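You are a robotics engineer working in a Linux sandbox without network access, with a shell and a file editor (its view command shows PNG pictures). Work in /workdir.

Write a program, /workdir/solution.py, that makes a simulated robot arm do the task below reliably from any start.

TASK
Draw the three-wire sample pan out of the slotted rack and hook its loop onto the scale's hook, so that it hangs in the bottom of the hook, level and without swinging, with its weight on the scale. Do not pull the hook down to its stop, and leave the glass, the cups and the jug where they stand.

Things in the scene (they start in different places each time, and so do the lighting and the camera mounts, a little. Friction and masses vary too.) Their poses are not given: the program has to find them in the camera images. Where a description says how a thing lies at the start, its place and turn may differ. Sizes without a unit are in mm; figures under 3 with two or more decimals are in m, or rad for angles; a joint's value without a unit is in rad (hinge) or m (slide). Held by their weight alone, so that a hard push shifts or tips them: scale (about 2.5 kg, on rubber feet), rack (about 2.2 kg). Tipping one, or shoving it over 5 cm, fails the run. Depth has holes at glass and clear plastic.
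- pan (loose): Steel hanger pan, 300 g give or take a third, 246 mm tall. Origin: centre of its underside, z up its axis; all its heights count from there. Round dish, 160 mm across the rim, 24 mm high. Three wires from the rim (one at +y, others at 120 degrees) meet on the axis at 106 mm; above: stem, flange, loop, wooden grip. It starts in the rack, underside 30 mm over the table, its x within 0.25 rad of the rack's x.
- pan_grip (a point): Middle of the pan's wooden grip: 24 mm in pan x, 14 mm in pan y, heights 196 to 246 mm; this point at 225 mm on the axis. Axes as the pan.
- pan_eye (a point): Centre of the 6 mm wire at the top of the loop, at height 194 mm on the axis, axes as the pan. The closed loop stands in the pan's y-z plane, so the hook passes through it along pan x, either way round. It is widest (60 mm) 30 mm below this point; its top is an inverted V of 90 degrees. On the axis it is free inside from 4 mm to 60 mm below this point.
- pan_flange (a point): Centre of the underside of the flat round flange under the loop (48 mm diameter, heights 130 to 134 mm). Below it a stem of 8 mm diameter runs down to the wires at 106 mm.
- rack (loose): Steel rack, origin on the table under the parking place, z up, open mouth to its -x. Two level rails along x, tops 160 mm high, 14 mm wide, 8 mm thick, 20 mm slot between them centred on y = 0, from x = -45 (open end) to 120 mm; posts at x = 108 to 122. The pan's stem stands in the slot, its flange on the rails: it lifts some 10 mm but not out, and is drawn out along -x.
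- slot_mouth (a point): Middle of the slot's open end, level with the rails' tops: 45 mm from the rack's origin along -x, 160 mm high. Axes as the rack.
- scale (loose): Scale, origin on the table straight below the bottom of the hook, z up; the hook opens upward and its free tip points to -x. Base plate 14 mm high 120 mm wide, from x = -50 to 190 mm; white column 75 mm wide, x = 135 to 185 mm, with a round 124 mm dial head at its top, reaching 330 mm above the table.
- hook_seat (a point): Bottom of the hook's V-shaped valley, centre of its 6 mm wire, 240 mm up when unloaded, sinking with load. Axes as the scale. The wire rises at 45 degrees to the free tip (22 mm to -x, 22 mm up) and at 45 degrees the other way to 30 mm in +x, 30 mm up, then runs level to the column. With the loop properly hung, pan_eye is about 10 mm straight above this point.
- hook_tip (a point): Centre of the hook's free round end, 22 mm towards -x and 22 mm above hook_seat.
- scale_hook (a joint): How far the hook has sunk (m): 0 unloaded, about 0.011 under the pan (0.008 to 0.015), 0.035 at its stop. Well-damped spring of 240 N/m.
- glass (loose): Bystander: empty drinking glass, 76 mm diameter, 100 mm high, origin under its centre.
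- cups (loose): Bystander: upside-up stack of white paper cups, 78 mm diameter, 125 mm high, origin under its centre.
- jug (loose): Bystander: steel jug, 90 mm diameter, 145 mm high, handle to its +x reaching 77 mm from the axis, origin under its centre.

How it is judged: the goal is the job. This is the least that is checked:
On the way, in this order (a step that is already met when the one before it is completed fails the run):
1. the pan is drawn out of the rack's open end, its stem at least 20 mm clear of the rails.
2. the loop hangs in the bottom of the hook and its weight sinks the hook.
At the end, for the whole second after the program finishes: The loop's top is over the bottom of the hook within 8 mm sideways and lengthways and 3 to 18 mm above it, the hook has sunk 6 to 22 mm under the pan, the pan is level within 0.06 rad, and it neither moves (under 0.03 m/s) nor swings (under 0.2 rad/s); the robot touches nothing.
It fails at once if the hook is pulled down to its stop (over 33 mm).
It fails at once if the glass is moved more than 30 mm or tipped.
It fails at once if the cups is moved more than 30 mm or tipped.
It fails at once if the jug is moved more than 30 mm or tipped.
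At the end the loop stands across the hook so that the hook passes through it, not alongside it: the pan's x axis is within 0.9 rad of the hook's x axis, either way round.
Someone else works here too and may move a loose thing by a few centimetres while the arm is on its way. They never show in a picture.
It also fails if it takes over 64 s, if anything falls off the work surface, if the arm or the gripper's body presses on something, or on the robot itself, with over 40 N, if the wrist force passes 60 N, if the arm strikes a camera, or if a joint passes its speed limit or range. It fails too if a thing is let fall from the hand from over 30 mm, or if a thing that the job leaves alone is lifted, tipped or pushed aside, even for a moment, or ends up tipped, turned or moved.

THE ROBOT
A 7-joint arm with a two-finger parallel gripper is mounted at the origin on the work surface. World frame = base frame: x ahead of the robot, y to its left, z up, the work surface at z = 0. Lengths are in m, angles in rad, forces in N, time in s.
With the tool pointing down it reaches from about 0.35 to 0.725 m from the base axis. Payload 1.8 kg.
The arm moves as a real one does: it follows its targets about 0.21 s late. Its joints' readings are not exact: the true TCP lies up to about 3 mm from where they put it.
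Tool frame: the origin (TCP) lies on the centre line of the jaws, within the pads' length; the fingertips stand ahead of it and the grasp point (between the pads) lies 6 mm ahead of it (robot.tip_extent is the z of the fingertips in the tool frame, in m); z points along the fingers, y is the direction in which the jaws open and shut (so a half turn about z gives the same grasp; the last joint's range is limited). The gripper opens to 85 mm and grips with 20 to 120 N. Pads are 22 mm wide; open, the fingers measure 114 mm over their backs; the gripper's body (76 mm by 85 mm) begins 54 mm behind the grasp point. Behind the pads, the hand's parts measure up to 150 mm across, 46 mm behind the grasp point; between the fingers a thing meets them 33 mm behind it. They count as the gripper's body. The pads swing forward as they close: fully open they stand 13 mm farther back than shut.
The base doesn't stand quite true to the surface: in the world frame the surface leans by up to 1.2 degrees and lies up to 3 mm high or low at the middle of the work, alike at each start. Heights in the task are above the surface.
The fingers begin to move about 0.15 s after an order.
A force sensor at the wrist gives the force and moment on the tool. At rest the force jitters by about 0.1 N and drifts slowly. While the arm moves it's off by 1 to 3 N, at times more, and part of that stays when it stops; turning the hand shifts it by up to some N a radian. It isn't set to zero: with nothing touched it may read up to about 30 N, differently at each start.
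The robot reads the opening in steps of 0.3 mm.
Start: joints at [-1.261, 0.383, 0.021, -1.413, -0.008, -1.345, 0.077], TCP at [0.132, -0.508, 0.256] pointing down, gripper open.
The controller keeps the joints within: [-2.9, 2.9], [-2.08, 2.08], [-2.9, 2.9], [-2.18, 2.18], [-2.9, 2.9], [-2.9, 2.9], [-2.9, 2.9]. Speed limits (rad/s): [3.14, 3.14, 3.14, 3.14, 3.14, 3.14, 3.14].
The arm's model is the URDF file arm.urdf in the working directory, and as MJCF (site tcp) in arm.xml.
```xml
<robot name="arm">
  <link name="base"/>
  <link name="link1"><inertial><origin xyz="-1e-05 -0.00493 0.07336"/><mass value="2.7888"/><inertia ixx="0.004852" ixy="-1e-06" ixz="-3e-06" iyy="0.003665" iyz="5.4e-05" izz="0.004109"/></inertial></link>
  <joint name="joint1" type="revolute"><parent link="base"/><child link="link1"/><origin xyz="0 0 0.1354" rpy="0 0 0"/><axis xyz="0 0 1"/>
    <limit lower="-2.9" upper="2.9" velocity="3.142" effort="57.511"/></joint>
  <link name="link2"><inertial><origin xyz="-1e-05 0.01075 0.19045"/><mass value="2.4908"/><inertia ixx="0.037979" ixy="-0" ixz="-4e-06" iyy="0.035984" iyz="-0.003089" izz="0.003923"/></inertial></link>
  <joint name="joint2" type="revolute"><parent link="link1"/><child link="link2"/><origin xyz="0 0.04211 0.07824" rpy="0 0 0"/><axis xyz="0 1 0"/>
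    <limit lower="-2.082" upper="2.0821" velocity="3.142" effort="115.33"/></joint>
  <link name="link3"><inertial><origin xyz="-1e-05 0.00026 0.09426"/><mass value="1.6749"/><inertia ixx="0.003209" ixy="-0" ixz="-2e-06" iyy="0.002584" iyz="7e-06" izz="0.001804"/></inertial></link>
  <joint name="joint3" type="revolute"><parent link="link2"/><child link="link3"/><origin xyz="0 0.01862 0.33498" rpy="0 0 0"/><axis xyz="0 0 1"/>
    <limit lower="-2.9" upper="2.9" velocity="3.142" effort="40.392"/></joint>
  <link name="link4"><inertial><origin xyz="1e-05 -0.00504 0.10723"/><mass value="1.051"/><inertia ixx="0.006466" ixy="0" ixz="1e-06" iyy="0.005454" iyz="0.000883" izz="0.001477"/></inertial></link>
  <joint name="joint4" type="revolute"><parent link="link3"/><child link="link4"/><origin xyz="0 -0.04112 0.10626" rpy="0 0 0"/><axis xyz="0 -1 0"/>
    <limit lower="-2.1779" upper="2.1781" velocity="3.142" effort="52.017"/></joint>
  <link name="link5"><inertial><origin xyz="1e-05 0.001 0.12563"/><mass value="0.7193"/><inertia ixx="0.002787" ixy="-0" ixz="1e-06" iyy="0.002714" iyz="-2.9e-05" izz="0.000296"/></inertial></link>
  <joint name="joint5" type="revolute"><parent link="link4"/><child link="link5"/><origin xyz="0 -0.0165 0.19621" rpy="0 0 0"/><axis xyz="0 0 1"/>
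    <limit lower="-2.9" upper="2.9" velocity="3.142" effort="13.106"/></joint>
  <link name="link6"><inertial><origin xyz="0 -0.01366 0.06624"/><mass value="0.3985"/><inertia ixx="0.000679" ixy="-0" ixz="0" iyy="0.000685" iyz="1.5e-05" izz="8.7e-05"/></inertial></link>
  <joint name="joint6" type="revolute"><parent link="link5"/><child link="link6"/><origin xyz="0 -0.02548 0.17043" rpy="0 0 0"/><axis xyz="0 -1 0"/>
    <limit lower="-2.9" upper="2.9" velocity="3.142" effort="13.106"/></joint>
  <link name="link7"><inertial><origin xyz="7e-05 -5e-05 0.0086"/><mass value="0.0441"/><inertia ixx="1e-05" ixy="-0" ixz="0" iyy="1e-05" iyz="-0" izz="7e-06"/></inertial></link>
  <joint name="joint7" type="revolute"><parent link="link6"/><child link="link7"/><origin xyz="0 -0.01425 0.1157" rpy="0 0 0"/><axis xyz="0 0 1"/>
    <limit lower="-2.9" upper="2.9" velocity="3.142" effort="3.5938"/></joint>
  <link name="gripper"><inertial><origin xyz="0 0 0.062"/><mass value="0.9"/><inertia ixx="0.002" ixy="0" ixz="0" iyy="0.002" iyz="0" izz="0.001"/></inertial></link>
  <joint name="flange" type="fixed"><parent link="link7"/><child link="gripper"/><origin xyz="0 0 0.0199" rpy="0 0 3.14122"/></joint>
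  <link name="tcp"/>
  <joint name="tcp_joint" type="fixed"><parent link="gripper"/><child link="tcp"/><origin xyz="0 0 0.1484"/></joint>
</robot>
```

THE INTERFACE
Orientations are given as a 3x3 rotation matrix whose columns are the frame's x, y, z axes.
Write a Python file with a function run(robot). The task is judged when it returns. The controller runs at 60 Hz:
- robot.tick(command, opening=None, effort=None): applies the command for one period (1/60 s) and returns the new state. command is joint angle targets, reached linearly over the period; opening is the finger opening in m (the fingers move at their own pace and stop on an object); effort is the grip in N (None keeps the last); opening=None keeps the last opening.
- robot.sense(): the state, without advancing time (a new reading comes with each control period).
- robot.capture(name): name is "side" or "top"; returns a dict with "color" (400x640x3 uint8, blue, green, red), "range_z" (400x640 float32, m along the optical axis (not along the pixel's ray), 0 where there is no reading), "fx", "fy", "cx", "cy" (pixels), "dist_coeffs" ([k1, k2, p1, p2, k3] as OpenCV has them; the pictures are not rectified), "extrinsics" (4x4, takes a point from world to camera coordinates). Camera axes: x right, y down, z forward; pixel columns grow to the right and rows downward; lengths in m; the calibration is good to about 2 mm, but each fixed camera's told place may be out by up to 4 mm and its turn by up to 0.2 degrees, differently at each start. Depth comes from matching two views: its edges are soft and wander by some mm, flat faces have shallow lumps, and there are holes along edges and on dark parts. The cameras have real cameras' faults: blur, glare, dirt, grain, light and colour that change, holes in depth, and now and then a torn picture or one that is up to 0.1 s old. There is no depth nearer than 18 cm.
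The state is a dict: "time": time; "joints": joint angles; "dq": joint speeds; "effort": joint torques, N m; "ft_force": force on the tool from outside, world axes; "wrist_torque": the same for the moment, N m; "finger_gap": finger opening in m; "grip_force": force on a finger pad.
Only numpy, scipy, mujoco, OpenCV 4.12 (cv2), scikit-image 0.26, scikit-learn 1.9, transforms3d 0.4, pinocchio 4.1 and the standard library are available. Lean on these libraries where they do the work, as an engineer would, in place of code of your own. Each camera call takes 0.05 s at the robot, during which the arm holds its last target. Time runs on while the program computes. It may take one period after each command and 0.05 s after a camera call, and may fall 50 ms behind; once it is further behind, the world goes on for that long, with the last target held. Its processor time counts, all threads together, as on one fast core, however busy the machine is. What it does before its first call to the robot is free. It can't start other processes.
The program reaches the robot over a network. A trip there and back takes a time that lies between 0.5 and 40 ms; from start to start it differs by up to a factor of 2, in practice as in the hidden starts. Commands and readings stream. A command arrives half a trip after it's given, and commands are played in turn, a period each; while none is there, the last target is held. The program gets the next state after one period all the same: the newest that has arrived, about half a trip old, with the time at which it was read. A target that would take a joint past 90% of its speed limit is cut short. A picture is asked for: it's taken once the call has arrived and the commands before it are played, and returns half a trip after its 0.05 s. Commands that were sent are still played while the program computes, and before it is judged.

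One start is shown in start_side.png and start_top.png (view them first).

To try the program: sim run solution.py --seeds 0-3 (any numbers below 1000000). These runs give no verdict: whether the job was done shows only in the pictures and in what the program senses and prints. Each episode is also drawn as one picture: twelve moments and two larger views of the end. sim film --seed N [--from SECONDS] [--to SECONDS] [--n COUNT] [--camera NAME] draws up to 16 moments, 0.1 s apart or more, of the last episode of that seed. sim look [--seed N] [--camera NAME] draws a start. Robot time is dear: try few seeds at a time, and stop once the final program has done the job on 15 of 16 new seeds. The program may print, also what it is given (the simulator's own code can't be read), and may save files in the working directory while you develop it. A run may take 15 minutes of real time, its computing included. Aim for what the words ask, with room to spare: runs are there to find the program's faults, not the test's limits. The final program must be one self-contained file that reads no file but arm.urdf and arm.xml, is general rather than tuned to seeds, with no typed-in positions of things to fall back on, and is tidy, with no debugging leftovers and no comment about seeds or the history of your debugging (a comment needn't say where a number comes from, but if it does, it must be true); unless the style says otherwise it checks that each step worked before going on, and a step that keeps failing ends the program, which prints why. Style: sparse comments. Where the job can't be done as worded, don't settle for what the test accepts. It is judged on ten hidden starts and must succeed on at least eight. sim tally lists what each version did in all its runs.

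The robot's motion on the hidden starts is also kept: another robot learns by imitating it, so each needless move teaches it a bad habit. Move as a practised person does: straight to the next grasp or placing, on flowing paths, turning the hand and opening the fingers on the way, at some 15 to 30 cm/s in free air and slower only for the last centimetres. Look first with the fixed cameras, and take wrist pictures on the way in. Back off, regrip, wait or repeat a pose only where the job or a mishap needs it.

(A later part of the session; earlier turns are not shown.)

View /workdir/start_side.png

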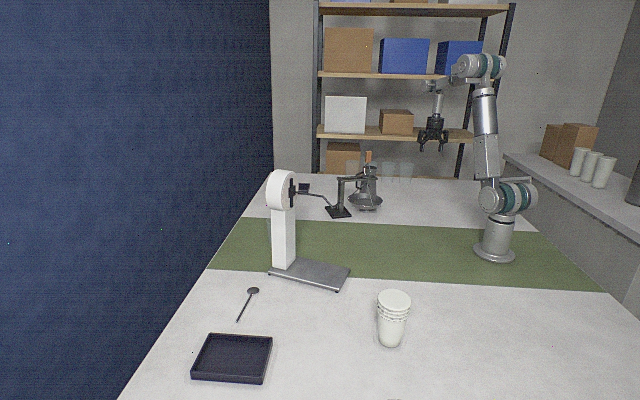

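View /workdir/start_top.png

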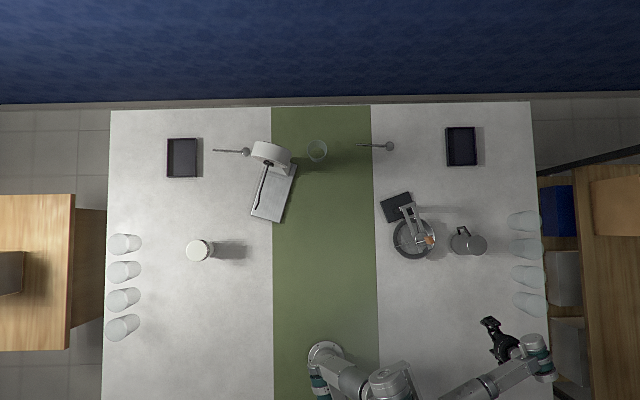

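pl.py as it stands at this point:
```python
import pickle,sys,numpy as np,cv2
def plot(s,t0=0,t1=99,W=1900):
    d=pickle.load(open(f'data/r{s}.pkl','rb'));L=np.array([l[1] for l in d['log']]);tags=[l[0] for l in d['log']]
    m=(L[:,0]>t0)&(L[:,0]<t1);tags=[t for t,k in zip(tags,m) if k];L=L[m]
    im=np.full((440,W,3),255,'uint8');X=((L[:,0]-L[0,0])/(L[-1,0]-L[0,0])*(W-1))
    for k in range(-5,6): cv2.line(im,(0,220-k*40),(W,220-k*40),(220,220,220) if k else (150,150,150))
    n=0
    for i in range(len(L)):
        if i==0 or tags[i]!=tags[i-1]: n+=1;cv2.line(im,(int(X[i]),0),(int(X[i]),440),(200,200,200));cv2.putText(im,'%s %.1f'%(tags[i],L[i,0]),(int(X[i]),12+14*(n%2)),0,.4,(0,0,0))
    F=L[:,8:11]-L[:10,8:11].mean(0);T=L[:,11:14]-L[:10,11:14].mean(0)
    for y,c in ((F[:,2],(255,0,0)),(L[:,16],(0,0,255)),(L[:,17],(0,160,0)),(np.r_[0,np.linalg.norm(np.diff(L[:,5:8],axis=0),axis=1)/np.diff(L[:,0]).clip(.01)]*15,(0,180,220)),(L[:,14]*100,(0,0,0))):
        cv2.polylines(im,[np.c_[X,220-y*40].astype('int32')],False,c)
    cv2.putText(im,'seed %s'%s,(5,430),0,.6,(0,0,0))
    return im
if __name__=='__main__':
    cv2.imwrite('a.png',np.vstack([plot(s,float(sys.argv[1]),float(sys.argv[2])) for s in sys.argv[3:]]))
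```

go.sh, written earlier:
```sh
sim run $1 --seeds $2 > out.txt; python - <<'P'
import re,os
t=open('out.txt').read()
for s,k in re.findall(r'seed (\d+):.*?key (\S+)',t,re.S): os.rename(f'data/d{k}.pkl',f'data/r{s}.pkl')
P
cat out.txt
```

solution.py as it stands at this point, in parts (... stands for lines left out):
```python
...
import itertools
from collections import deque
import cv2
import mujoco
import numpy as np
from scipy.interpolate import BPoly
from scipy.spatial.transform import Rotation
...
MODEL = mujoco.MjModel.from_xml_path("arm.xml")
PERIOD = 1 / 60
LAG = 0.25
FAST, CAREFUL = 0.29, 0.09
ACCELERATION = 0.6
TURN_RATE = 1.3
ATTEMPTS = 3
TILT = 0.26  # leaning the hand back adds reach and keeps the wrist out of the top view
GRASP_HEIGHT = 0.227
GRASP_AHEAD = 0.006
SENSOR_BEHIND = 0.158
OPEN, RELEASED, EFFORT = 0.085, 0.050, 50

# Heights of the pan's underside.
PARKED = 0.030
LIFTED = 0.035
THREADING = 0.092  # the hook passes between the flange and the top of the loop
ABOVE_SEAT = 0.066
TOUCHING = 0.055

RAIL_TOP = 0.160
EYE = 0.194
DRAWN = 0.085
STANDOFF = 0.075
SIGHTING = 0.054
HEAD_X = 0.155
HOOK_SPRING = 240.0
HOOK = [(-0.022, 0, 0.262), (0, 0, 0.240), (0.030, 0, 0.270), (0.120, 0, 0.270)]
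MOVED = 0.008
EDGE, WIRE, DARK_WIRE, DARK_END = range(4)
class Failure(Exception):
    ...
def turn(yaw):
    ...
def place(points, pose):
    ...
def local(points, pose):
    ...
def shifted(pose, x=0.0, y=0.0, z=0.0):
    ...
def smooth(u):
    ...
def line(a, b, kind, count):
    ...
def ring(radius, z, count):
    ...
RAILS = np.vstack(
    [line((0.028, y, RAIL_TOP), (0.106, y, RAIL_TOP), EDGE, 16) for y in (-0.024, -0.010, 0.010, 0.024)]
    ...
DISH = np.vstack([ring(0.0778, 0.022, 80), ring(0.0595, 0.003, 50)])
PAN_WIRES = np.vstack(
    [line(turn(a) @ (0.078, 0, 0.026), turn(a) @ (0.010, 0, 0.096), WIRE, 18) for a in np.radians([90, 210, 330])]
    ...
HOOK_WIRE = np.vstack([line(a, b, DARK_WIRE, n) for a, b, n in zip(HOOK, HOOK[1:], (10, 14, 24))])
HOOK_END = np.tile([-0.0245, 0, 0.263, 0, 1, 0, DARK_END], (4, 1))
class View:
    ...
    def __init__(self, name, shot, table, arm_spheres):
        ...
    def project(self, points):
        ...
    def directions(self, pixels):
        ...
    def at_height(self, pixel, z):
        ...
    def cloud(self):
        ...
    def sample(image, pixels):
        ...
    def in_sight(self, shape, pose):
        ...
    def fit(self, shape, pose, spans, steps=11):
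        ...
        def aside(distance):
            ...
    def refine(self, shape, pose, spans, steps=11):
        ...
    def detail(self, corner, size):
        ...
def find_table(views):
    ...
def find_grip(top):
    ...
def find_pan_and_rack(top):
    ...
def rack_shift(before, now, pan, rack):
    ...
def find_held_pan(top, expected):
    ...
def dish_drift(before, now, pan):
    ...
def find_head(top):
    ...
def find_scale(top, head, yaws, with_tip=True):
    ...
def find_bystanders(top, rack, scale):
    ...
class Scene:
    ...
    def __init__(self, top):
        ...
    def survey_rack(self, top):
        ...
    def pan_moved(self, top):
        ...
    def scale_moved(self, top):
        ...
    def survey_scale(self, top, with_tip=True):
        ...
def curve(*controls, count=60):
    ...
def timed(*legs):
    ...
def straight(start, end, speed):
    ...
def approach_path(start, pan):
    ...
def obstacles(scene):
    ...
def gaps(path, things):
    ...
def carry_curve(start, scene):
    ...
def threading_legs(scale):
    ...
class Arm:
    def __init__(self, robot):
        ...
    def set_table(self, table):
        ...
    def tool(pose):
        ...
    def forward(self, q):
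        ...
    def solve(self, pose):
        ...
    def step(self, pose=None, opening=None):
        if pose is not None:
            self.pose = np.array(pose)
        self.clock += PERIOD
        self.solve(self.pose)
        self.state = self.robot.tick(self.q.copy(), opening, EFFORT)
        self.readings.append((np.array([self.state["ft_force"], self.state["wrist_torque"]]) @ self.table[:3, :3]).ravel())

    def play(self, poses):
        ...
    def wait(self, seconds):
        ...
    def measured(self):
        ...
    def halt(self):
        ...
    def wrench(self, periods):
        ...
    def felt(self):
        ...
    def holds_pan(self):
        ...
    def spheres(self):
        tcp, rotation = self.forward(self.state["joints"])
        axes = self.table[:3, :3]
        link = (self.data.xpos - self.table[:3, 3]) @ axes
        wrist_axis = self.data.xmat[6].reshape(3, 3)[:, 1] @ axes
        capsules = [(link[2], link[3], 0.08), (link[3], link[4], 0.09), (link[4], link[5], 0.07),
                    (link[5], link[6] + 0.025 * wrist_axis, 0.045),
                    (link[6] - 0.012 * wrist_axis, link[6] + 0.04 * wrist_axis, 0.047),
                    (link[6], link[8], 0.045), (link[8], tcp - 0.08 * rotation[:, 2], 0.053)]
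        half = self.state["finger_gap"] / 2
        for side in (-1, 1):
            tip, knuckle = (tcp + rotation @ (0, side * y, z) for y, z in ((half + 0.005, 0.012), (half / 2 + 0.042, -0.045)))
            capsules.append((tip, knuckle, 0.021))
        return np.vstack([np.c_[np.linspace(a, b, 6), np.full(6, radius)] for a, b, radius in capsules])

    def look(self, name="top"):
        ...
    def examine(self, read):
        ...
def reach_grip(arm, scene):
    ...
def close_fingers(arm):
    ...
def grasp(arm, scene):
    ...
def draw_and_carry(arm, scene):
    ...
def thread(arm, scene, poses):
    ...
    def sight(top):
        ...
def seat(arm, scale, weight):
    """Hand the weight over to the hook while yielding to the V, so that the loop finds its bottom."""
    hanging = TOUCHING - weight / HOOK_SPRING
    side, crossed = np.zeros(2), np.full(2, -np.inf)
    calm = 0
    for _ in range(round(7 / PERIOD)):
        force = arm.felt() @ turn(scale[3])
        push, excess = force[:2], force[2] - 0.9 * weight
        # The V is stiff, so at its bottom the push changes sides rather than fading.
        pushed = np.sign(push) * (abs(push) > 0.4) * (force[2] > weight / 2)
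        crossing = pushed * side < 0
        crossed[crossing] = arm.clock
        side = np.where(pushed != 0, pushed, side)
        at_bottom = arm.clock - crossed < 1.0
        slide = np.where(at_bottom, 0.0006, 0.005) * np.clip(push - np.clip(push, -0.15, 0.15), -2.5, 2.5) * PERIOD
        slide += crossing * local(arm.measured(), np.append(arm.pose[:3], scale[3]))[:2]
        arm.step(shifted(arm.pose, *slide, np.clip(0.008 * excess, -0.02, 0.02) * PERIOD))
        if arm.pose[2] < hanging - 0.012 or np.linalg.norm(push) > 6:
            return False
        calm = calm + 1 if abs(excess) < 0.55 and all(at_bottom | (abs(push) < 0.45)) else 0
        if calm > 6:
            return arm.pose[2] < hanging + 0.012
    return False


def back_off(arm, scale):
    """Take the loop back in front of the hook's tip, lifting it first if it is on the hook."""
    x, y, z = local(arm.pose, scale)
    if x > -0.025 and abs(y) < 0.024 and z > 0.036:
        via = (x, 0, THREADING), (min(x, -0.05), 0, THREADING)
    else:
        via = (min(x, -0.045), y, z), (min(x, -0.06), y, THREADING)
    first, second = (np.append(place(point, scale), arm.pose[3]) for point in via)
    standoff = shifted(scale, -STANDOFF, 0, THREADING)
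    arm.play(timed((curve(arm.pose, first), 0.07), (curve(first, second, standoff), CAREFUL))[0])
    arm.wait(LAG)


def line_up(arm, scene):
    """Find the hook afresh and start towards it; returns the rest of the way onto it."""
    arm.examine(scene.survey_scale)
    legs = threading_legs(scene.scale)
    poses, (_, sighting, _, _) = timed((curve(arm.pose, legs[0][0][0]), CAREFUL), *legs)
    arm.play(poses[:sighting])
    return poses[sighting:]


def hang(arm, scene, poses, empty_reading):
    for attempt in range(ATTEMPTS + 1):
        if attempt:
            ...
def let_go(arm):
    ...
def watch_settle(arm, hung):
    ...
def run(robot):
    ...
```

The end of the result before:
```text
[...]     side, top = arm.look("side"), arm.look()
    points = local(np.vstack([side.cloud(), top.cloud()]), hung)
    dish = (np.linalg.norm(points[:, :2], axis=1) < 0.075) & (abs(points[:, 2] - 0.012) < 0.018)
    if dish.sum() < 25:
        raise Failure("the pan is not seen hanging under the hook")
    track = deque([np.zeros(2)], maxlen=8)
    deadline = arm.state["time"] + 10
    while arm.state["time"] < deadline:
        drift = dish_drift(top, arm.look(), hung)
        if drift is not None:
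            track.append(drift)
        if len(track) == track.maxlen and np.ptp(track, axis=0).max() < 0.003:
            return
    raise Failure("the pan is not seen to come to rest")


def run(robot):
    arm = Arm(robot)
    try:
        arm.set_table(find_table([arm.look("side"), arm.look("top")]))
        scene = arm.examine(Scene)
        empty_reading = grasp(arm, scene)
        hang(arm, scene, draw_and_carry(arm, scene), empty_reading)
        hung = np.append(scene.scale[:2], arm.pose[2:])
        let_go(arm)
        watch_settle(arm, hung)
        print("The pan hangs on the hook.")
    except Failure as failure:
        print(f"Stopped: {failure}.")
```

```bash
cd /workdir; python - <<'E'
t=open('solution.py').read()
def rep(a,b):
    global t
    assert t.count(a)==1,a
    t=t.replace(a,b)
rep('''        self.readings.append((np.array([self.state["ft_force"], self.state["wrist_torque"]]) @ self.table[:3, :3]).ravel())
''','''        wrench = np.array([self.state["ft_force"], self.state["wrist_torque"]])
        self.readings.append((wrench @ self.table[:3, :3]).ravel())
''')
rep('''            tip, knuckle = (tcp + rotation @ (0, side * y, z) for y, z in ((half + 0.005, 0.012), (half / 2 + 0.042, -0.045)))
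''','''            tip = tcp + rotation @ (0, side * (half + 0.005), 0.012)
            knuckle = tcp + rotation @ (0, side * (half / 2 + 0.042), -0.045)
''')
open('solution.py','w').write(t)
E
sim run solution.py --seeds 2000-2015 > fin.txt; grep -vE "printed" fin.txt | sed "s|(forces.*limit)||"
```

```text
seed 2000: ran (17.75 s)
  peaks : {'wrist_N': 3.69, 'joint_speed': 0.32}; upsets: ['scale was moved 18 mm at 8.7 s']
    The pan hangs on the hook.
seed 2001: ran (13.82 s)
  peaks : {'wrist_N': 4.5, 'joint_speed': 0.23}
    The pan hangs on the hook.
seed 2002: ran (14.52 s)
  peaks : {'wrist_N': 3.38, 'joint_speed': 0.27}
    The pan hangs on the hook.
seed 2003: ran (14.17 s)
  peaks : {'wrist_N': 4.27, 'joint_speed': 0.26}
    The pan hangs on the hook.
seed 2004: ran (18.84 s)
  peaks : {'wrist_N': 3.77, 'joint_speed': 0.35}; upsets: ['scale was moved 35 mm at 8.9 s']
    The pan hangs on the hook.
seed 2005: ran (17.17 s)
  peaks : {'wrist_N': 3.23, 'joint_speed': 0.47}
    The pan hangs on the hook.
seed 2006: ran (15.82 s)
  peaks : {'wrist_N': 3.61, 'joint_speed': 0.34}
    The pan hangs on the hook.
seed 2007: ran (12.65 s)
  peaks : {'wrist_N': 3.36, 'joint_speed': 0.32}; upsets: ['scale was moved 34 mm at 10.6 s']
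    Stopped: the pan is not seen hanging under the hook.
seed 2008: ran (14.82 s)
  peaks : {'wrist_N': 4.1, 'joint_speed': 0.44}
    The pan hangs on the hook.
seed 2009: ran (16.0 s)
  peaks : {'wrist_N': 4.05, 'joint_speed': 0.5}
    The pan hangs on the hook.
seed 2010: ran (14.01 s)
  peaks : {'wrist_N': 3.95, 'joint_speed': 0.28}
    The pan hangs on the hook.
seed 2011: ran (14.12 s)
  peaks : {'wrist_N': 3.1, 'joint_speed': 0.58}
    The pan hangs on the hook.
seed 2012: ran (14.57 s)
  peaks : {'wrist_N': 4.32, 'joint_speed': 0.48}
    The pan hangs on the hook.
seed 2013: ran (19.61 s)
  peaks : {'wrist_N': 11.23, 'joint_speed': 0.4}; upsets: ['scale was moved 24 mm at 10.0 s']
    The pan hangs on the hook.
seed 2014: ran (15.57 s)
  peaks : {'wrist_N': 4.01, 'joint_speed': 0.33}
    The pan hangs on the hook.
seed 2015: ran (14.72 s)
  peaks : {'wrist_N': 3.93, 'joint_speed': 0.28}
    The pan hangs on the hook.
seed 2000 drawn, picture: /workdir/pics/film_104_2000.png
seed 2001 drawn, picture: /workdir/pics/film_104_2001.png
seed 2002 drawn, picture: /workdir/pics/film_104_2002.png
seed 2003 drawn, picture: /workdir/pics/film_104_2003.png
seed 2004 drawn, picture: /workdir/pics/film_104_2004.png
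seed 2005 drawn, picture: /workdir/pics/film_104_2005.png
seed 2006 drawn, picture: /workdir/pics/film_104_2006.png
seed 2007 drawn, picture: /workdir/pics/film_104_2007.png
seed 2008 drawn, picture: /workdir/pics/film_104_2008.png
seed 2009 drawn, picture: /workdir/pics/film_104_2009.png
seed 2010 drawn, picture: /workdir/pics/film_104_2010.png
seed 2011 drawn, picture: /workdir/pics/film_104_2011.png
seed 2012 drawn, picture: /workdir/pics/film_104_2012.png
seed 2013 drawn, picture: /workdir/pics/film_104_2013.png
seed 2014 drawn, picture: /workdir/pics/film_104_2014.png
seed 2015 drawn, picture: /workdir/pics/film_104_2015.png
16 run
```

```bash
cd /workdir; sim film --seed 2007 --from 10.2 --to 11.8 --n 12; cat solution.py dev.py > e2.py; bash go.sh e2.py 2007,2005,2013,2004; python pl.py 7.5 13 2007 2005 2013 2004
```

View /workdir/pics/film_104_2007.png

View /workdir/a.png

```text
picture: /workdir/pics/part_1_2007.png
seed 2007: ran (14.57 s)
  peaks : {'wrist_N': 3.36, 'joint_speed': 0.32}; upsets: ['scale was moved 34 mm at 10.6 s']
    sight [-3.1  3.1] vis 0.63 thread True t 8.8 off [ 2.  -3.1 66. ] gap 13.4
    seat True t 10.1 off [ 3.7 -3.  49.7] gap 13.4 W 2.84
    Stopped: the pan is not seen hanging under the hook.
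    done 11.3 pan [ 657.6 -245.3   30.   -74.4] scale [614.6 190.2   0.   96. ] ps [ 0. -0.] [ 0. -0.] hs [-1.6 -0.7] [-1.5 -3.1]
    dq 1.02 j7 t 10.7 let_go n 0 grip-seat [-1.1 -2.8] swing p-p mm 0 dish-seat [-0.9 -3. ] 0.55
seed 2005: ran (18.94 s)
  peaks : {'wrist_N': 3.23, 'joint_speed': 0.47}
    sight [-2.3 -3.1] vis 0.77 thread True t 11.3 off [ 2.   3.1 66. ] gap 13.4
    seat True t 14.0 off [-3.4  2.2 52.2] gap 13.4 W 2.22
    The pan hangs on the hook.
    done 15.9 pan [578.1 343.6  30.  173.4] scale [ 502.8 -334.9    0.   288. ] ps [-0. -0.] [-0. -0.] hs [ 1.7 -1.6] [-1.2  1. ]
    dq 1.30 j7 t 8.8 draw_and_carry n 7 grip-seat [-1.   1.9] swing p-p mm [0.2 0.6 0.6 2.2 0.2 0.6 0.6 2.2] dish-seat [-1.5 -1.5] 0.34
seed 2013: ran (21.47 s)
  peaks : {'wrist_N': 11.23, 'joint_speed': 0.4}; upsets: ['scale was moved 24 mm at 10.0 s']
    sight [-3.1  0.9] vis 0.64 thread True t 9.1 off [ 2.  -0.9 66. ] gap 13.4
    seat True t 11.0 off [ 1.4 -0.5 42.5] gap 13.4 W 2.57
    SCALE MOVED [-17.2  11.7   0.    4. ]
    sight [-0.9 -4. ] vis 0.68 thread True t 15.2 off [ 2.  4. 66.] gap 13.4
    seat True t 16.5 off [-0.6  3.6 52.5] gap 13.4 W 2.85
    The pan hangs on the hook.
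    done 18.3 pan [ 489.5 -348.8   30.   241.4] scale [575.  281.2   0.  218. ] ps [0. 0.] [0. 0.] hs [ 1.3 -0.1] [-18.   14.5] [-1.1  0.2] [-0.6  1.6]
    dq 1.04 j7 t 13.0 back_off n 7 grip-seat [0.4 5.4] swing p-p mm [0.3 1.1 0.5 2.4 0.3 1.1 0.5 2.4] dish-seat [ 0.  -0.9] 0.52
seed 2004: ran (20.72 s)
  peaks : {'wrist_N': 3.77, 'joint_speed': 0.35}; upsets: ['scale was moved 35 mm at 8.9 s']
    sight [-1.6  2.3] vis 0.56 thread True t 8.7 off [ 2.  -2.3 66. ] gap 13.4
    seat False t 10.6 off [ 1.9 -2.3 30.6] gap 13.4 W 2.95
    SCALE MOVED [ 2.4 34.4  0.   6. ]
    sight [-0.9  0.7] vis 0.56 thread True t 14.2 off [ 2.  -0.7 66. ] gap 13.4
    seat True t 15.8 off [-1.2 -0.6 50.9] gap 13.4 W 2.40
    The pan hangs on the hook.
    done 17.5 pan [ 665.  -243.2   30.    -7.4] scale [615.2 136.4   0.  112. ] ps [0. 0.] [0. 0.] hs [ 1.2 -2.2] [ 2.5 34.1] [1.  1.7] [-1.1  0.1]
    dq 0.89 j7 t 7.2 draw_and_carry n 7 grip-seat [-1.   2.6] swing p-p mm [0.2 0.8 0.9 0.8 0.2 0.8 0.9 0.8] dish-seat [-0.6 -0.6] 0.48
4 run
```

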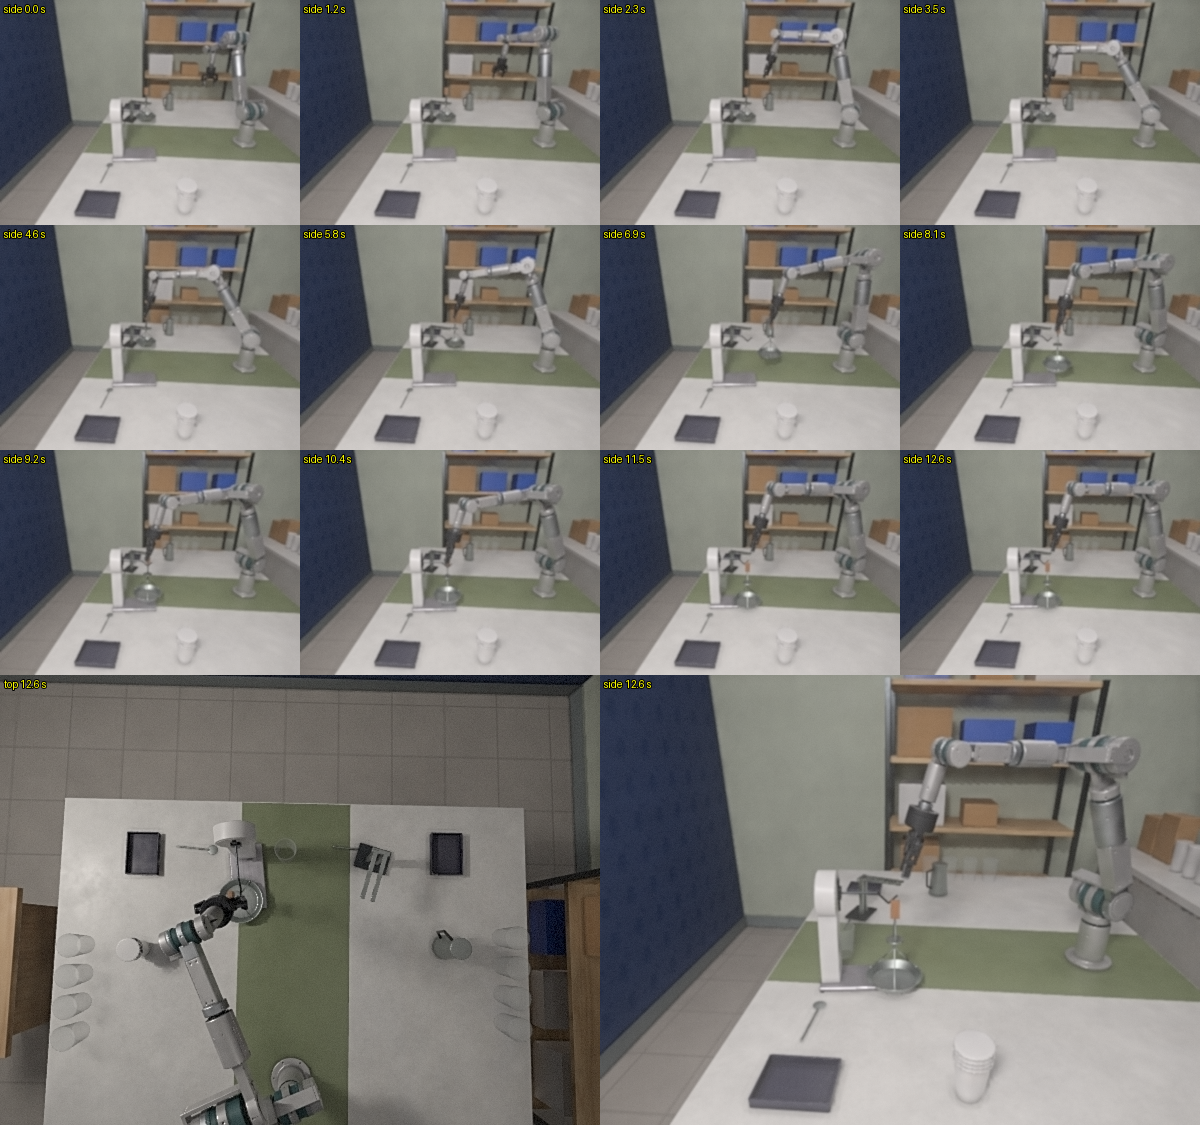

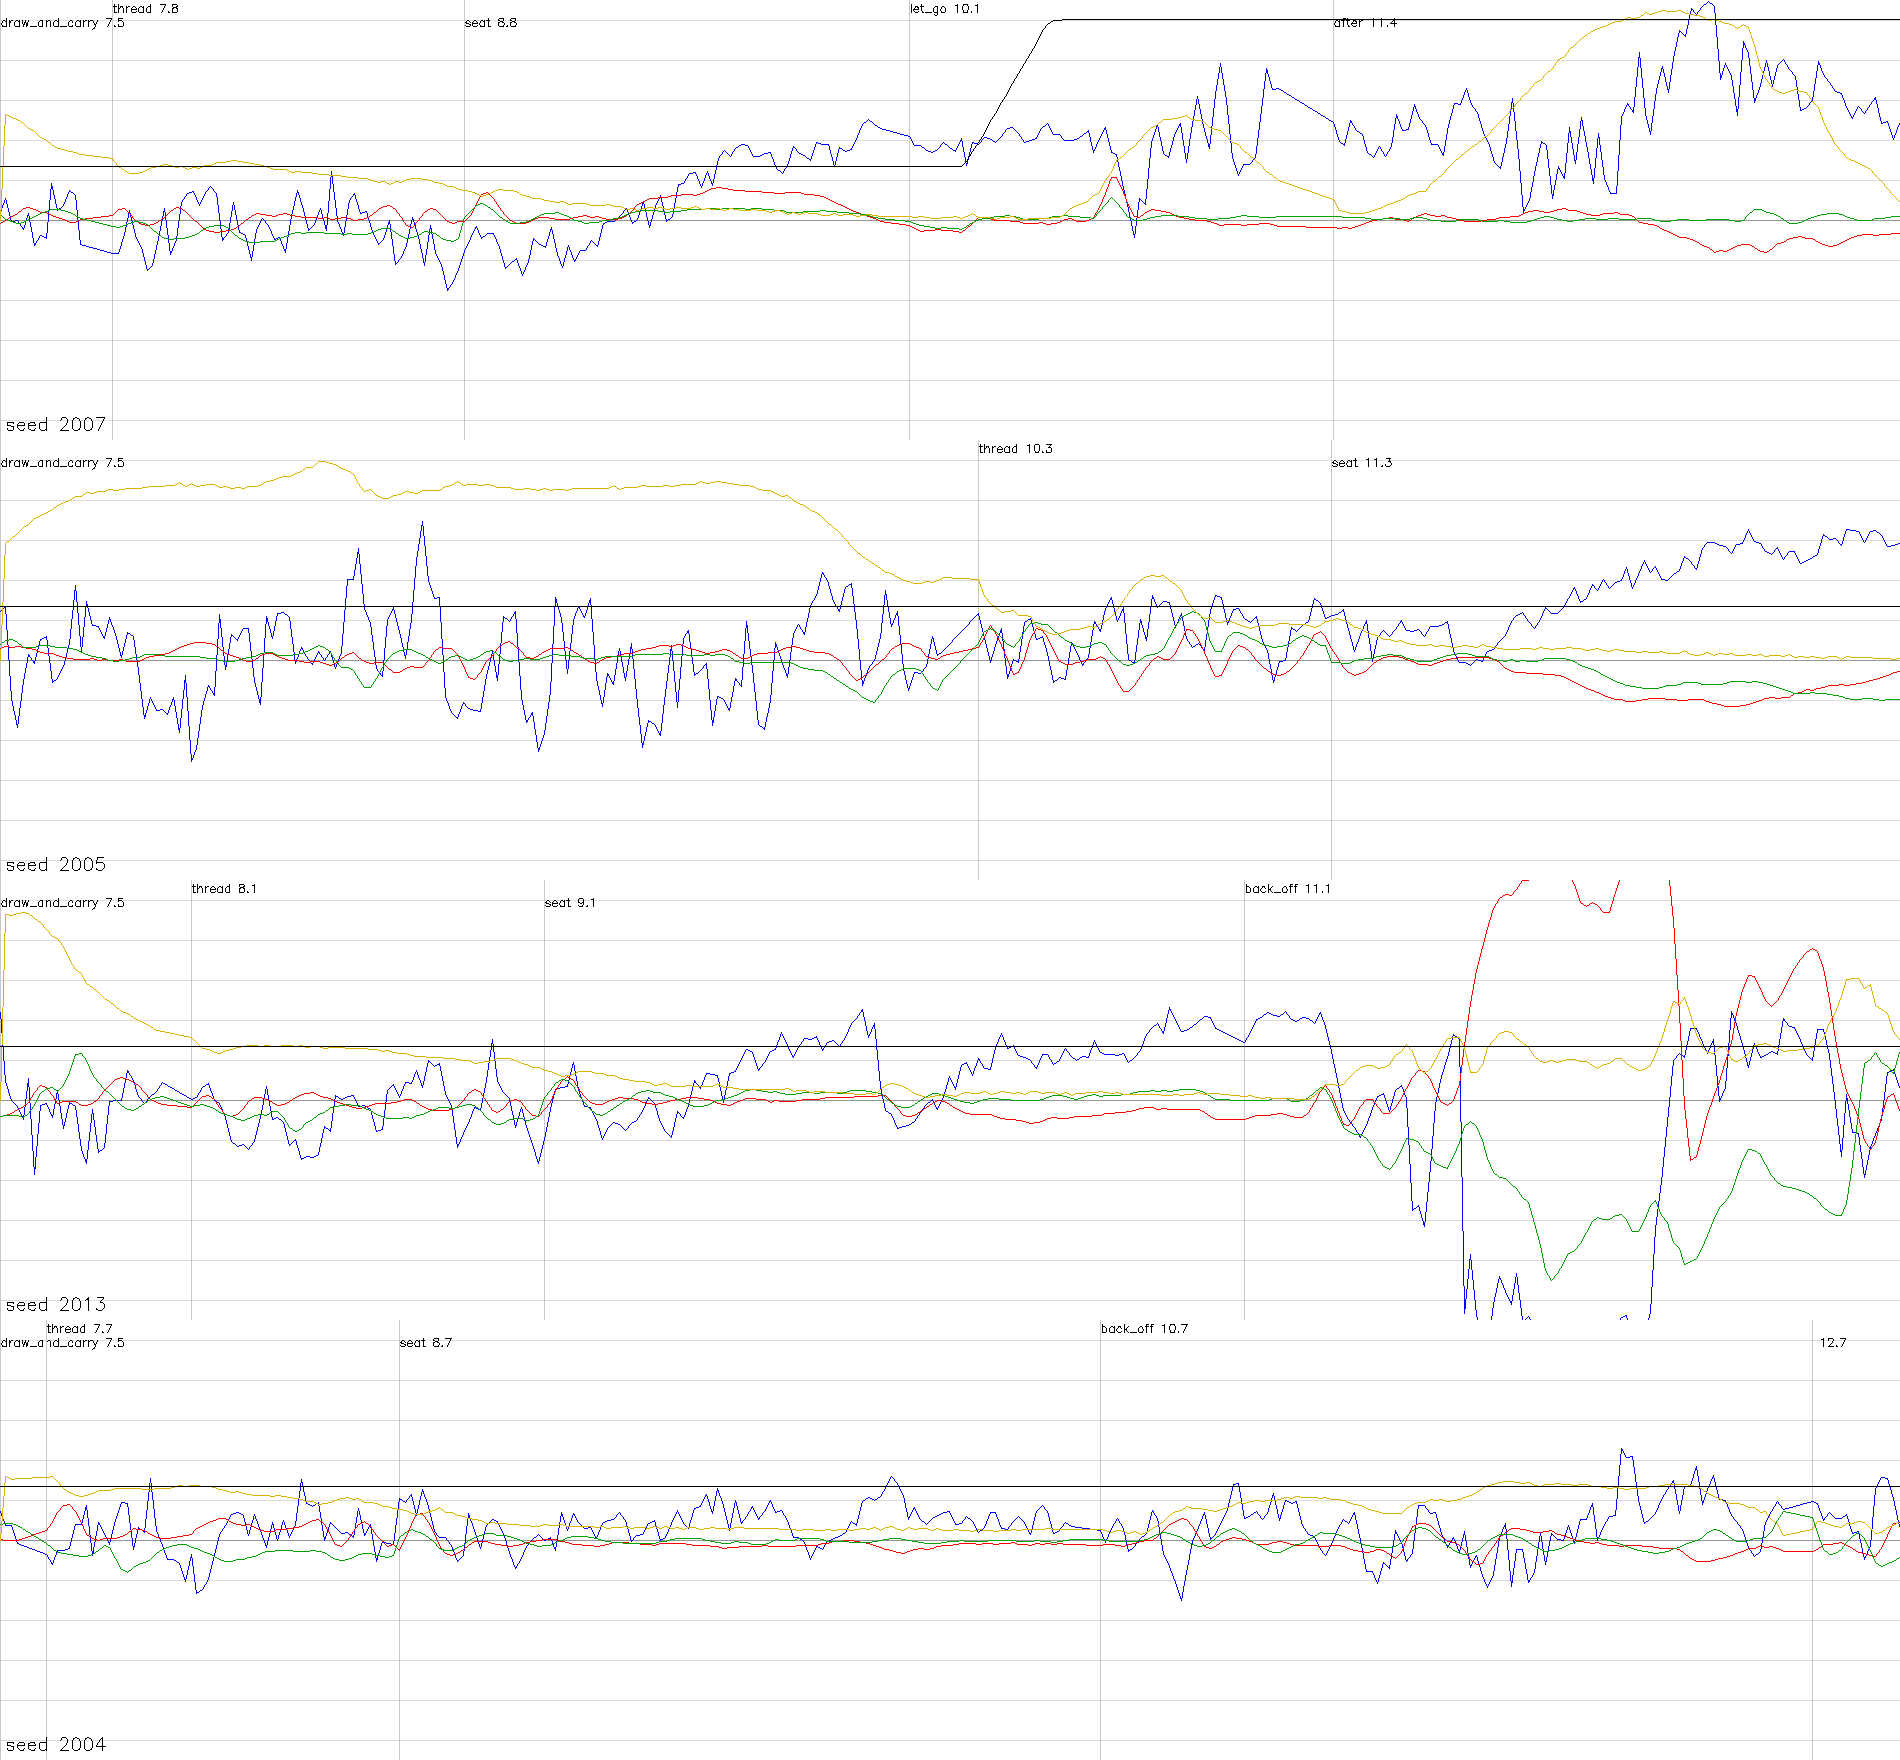

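```bash
cd /workdir; python - <<'E'
t=open('solution.py').read()
def rep(a,b):
    global t
    assert t.count(a)==1,a
    t=t.replace(a,b)
def span(a,b,new):
    global t
    t=t[:t.index(a)]+new+t[t.index(b):]
rep("TOUCHING = 0.055","TOUCHING = 0.059")
rep("ABOVE_SEAT = 0.066","ABOVE_SEAT = 0.067")
rep('''    hanging = TOUCHING - weight / HOOK_SPRING
''','''    load = weight + 0.8  # a little extra, so that the pan has no further to sink once let go
    hanging = TOUCHING - load / HOOK_SPRING
''')
rep("force[2] - 0.9 * weight","force[2] - load")
rep("np.clip(0.008 * excess, -0.02, 0.02)","np.clip(0.009 * excess, -0.022, 0.022)")
rep("abs(excess) < 0.55 and","-0.4 < excess < 0.8 and")
rep("return arm.pose[2] < hanging + 0.012","return arm.pose[2] < hanging + 0.010")
span("def back_off(","def line_up(",'''def back_off(arm, scale):
    """Take the loop back in front of the hook's tip without snagging it."""
    x, y, z = local(arm.pose, scale)
    wire_x, _, wire_z = np.transpose(HOOK)
    wire = np.interp(x, wire_x, wire_z - wire_z.min()) - max(arm.felt()[2], 0) / HOOK_SPRING
    play_inside_loop = z - TOUCHING - wire - abs(y)
    if x < -0.024:
        via = (min(x, -0.045), y, z), (min(x, -0.06), y, THREADING)
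    elif abs(y) < 0.008 or (abs(y) < 0.026 and play_inside_loop > -0.008):
        via = (x, 0, THREADING), (-0.05, 0, THREADING)
    else:
        aside = np.copysign(max(abs(y), 0.040), y)
        via = (x - 0.005, aside, min(z + 0.008, THREADING)), (-0.09, aside, THREADING)
    first, second = (np.append(place(point, scale), arm.pose[3]) for point in via)
    standoff = shifted(scale, -STANDOFF, 0, THREADING)
    arm.play(timed((curve(arm.pose, first), 0.07), (curve(first, second, second, standoff), CAREFUL))[0])
    arm.wait(LAG)


''')
open('solution.py','w').write(t)
E
cat solution.py dev.py > e2.py; bash go.sh e2.py 2007,2013,2000,2004,3,13,103,2; python pl.py 7.5 19 2007 2013 2000 3; sim tally | tail -4
```

View /workdir/a.png

```text
seed 2007: ran (21.38 s)
  peaks : {'wrist_N': 3.46, 'joint_speed': 0.28}; upsets: ['scale was moved 34 mm at 9.9 s']
    sight [-3.1  3.1] vis 0.63 thread True t 8.8 off [ 2.  -3.1 67. ] gap 13.4
    seat False t 10.6 off [ 3.5 -2.9 31.6] gap 13.4 W 2.82
    SCALE MOVED [ 19.4 -27.    0.   -2. ]
    sight [-2.3  0.7] vis 0.58 thread True t 14.1 off [ 2.  -0.7 67. ] gap 13.4
    seat True t 16.3 off [ 4.9 -2.3 47.2] gap 13.4 W 2.75
    The pan hangs on the hook.
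    done 18.1 pan [ 657.6 -245.3   30.   -74.4] scale [632.7 162.9   0.   98. ] ps [ 0. -0.] [ 0. -0.] hs [-1.6 -0.7] [ 19.7 -29.8] [-1.5  0.1] [-1.3 -0.7]
    dq 0.87 j7 t 7.4 draw_and_carry n 7 grip-seat [6.2 3.6] swing p-p mm [0.1 1.1 0.7 0.8 0.1 1.1 0.7 0.8] dish-seat [ 3.6 -0.9] 0.54
seed 2013: ran (23.33 s)
  peaks : {'wrist_N': 3.18, 'joint_speed': 0.3}; upsets: ['scale was moved 24 mm at 9.9 s']
    sight [-3.1  0.9] vis 0.64 thread True t 9.1 off [ 2.  -0.9 67. ] gap 13.4
    seat False t 12.0 off [-0.4 -5.2 32.8] gap 13.4 W 2.56
    SCALE MOVED [-17.3  11.4   0.   14. ]
    sight [-2.4 -2.3] vis 0.66 thread True t 16.0 off [ 2.   2.3 67. ] gap 13.4
    seat True t 18.4 off [ 5.4  0.1 48. ] gap 13.4 W 2.19
    The pan hangs on the hook.
    done 20.1 pan [ 489.5 -348.8   30.   241.4] scale [587.1 263.5   0.  298. ] ps [0. 0.] [0. 0.] hs [ 1.3 -0.1] [-18.3  14.6] [1.5 1.8] [-0.1  1. ]
    dq 0.94 j7 t 6.6 draw_and_carry n 7 grip-seat [7.7 3.8] swing p-p mm [0.1 0.5 0.2 0.7 0.1 0.5 0.2 0.7] dish-seat [ 4.5 -0.6] 0.55
seed 2000: ran (20.22 s)
  peaks : {'wrist_N': 3.69, 'joint_speed': 0.32}; upsets: ['scale was moved 18 mm at 8.7 s']
    sight [-0.7  2.4] vis 0.64 thread True t 8.6 off [ 2.  -2.4 67. ] gap 13.4
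    seat False t 10.1 off [ 9.2 -2.4 55.7] gap 13.4 W 3.55
    SCALE MOVED [19.6 -2.9  0.   2. ]
    sight [-0.   0.7] vis 0.62 thread True t 13.5 off [ 2.  -0.7 67. ] gap 13.4
    seat True t 15.2 off [ 1.1  0.8 43.2] gap 13.4 W 3.52
    The pan hangs on the hook.
    done 17.0 pan [ 593.3 -204.6   30.  -195.4] scale [596.3 161.5   0.    6. ] ps [0. 0.] [0. 0.] hs [0.5 0.3] [19.5 -0.7] [-0.6  1.3] [-1.3  0.3]
    dq 1.00 j7 t 7.2 draw_and_carry n 7 grip-seat [0.3 2.7] swing p-p mm [0.2 0.5 0.9 0.  0.2 0.5 0.9 0. ] dish-seat [ 0.9 -0.6] 0.52
seed 2004: ran (21.39 s)
  peaks : {'wrist_N': 3.77, 'joint_speed': 0.35}; upsets: ['scale was moved 35 mm at 9.0 s']
    sight [-1.6  2.3] vis 0.56 thread True t 8.6 off [ 2.  -2.3 67. ] gap 13.4
    seat False t 10.3 off [ 1.9 -2.3 31.1] gap 13.4 W 2.95
    SCALE MOVED [ 2.3 35.1  0.  -2. ]
    sight [-1.6 -0. ] vis 0.57 thread True t 13.9 off [ 2. -0. 67.] gap 13.4
    seat True t 16.4 off [ 6.1 -1.7 45.9] gap 13.4 W 2.46
    The pan hangs on the hook.
    done 18.2 pan [ 665.  -243.2   30.    -7.4] scale [608.5 135.7   0.  108. ] ps [0. 0.] [0. 0.] hs [ 1.2 -2.2] [ 2.4 34.7] [-1.8  1.1] [-0.4  1.1]
    dq 0.89 j7 t 7.2 draw_and_carry n 7 grip-seat [5.3 3.5] swing p-p mm [0.2 1.3 0.2 1.5 0.2 1.3 0.2 1.5] dish-seat [ 6.  -0.6] 0.49
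seed 3: ran (20.88 s)
  peaks : {'wrist_N': 3.5, 'joint_speed': 0.24}; upsets: ['scale was moved 25 mm at 9.1 s']
    sight [-3.8 -0.9] vis 0.76 thread True t 9.3 off [ 2.   0.9 67. ] gap 13.4
    seat False t 10.7 off [-0.9  6.7 64.4] gap 13.4 W 3.00
    SCALE MOVED [-22.5   0.4   0.   12. ]
    sight [-2.4 -1.6] vis 0.76 thread True t 14.3 off [ 2.   1.6 67. ] gap 13.4
    seat True t 15.8 off [ 3.   1.6 44.5] gap 13.4 W 2.90
    The pan hangs on the hook.
    done 17.6 pan [ 583.1 -293.2   30.  -281.1] scale [572.5 341.5   0.   48. ] ps [-0.  0.] [-0.  0.] hs [0.4 0.6] [-22.8   6. ] [ 1.1 -0.5] [ 1.  -0.9]
    dq 0.76 j1 t 7.0 draw_and_carry n 7 grip-seat [3.1 0.1] swing p-p mm [0.1 0.  0.  0.  0.1 0.  0.  0. ] dish-seat [ 1.5 -0.6] 0.51
seed 13: ran (21.1 s)
  peaks : {'wrist_N': 4.64, 'joint_speed': 0.23}; upsets: ['scale was moved 32 mm at 9.5 s']
    sight [-2.4  3.1] vis 0.65 thread True t 8.8 off [ 2.  -3.1 67. ] gap 13.4
    seat False t 10.5 off [ 2.  -2.9 28.1] gap 13.4 W 3.70
    SCALE MOVED [-17.1 -28.1   0.   12. ]
    sight [-3.8  1.6] vis 0.66 thread True t 14.4 off [ 2.  -1.6 67. ] gap 13.4
    seat True t 16.2 off [ 5.1 -3.1 41.2] gap 13.4 W 3.42
    The pan hangs on the hook.
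    done 18.0 pan [ 630.3 -163.3   30.  -563.6] scale [ 549.4  143.     0.  -172. ] ps [0. 0.] [0. 0.] hs [ 0.5 -0.7] [-16.7 -26.2] [ 0.9 -1.4] [0.7 1.4]
    dq 0.73 j1 t 7.0 draw_and_carry n 7 grip-seat [4.7 3. ] swing p-p mm [0.3 0.8 0.2 1.4 0.3 0.8 0.2 1.4] dish-seat [ 2.4 -0.9] 0.51
seed 103: ran (15.35 s)
  peaks : {'wrist_N': 3.33, 'joint_speed': 0.34}
    sight [-1.6  9.3] vis 0.63 thread True t 8.5 off [ 2.  -9.3 67. ] gap 13.4
    seat True t 10.3 off [ 1.8 -7.5 43.6] gap 13.4 W 2.24
    The pan hangs on the hook.
    done 12.2 pan [ 441.5 -225.8   30.    79.7] scale [560.6 205.7   0.  244. ] ps [0. 0.] [0. 0.] hs [ 0.1 -0.3] [-0.3  0.4]
    dq 1.05 j7 t 6.4 draw_and_carry n 7 grip-seat [3.7 1.2] swing p-p mm [0.4 1.6 1.1 2.2 0.4 1.6 1.1 2.2] dish-seat [ 0.  -0.6] 0.45
seed 2: ran (16.65 s)
  peaks : {'wrist_N': 4.6, 'joint_speed': 0.49}
    sight [-0.  -4.7] vis 0.36 thread True t 9.6 off [ 2.   4.7 67. ] gap 13.4
    seat True t 11.6 off [ 0.5 -4.3 42.5] gap 13.4 W 3.90
    The pan hangs on the hook.
    done 13.4 pan [ 511.9  185.3   30.  -358.4] scale [ 601.6 -171.1    0.  -284. ] ps [ 0. -0.] [ 0. -0.] hs [0.  0.6] [0.7 1.2]
    dq 1.53 j7 t 7.6 draw_and_carry n 7 grip-seat [0.8 3.1] swing p-p mm [0.5 2.5 2.9 6.2 0.5 2.5 2.9 6.2] dish-seat [-0.9  2.4] 0.37
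8 run
version 23, solution.py: 16 runs, on seeds 2000-2015; peak wrist force 11 N, highest fall 14 mm, largest shift of a thing to be left alone 0 mm
version 24, e2.py: 4 runs, on seeds 2004-2005,2007,2013; peak wrist force 11 N, highest fall 14 mm, largest shift of a thing to be left alone 0 mm
version 25, e2.py: 8 runs, on seeds 2-3,13,103,2000,2004,2007,2013; peak wrist force 5 N, highest fall 0 mm, largest shift of a thing to be left alone 0 mm
The program as it stands hasn't run.
```

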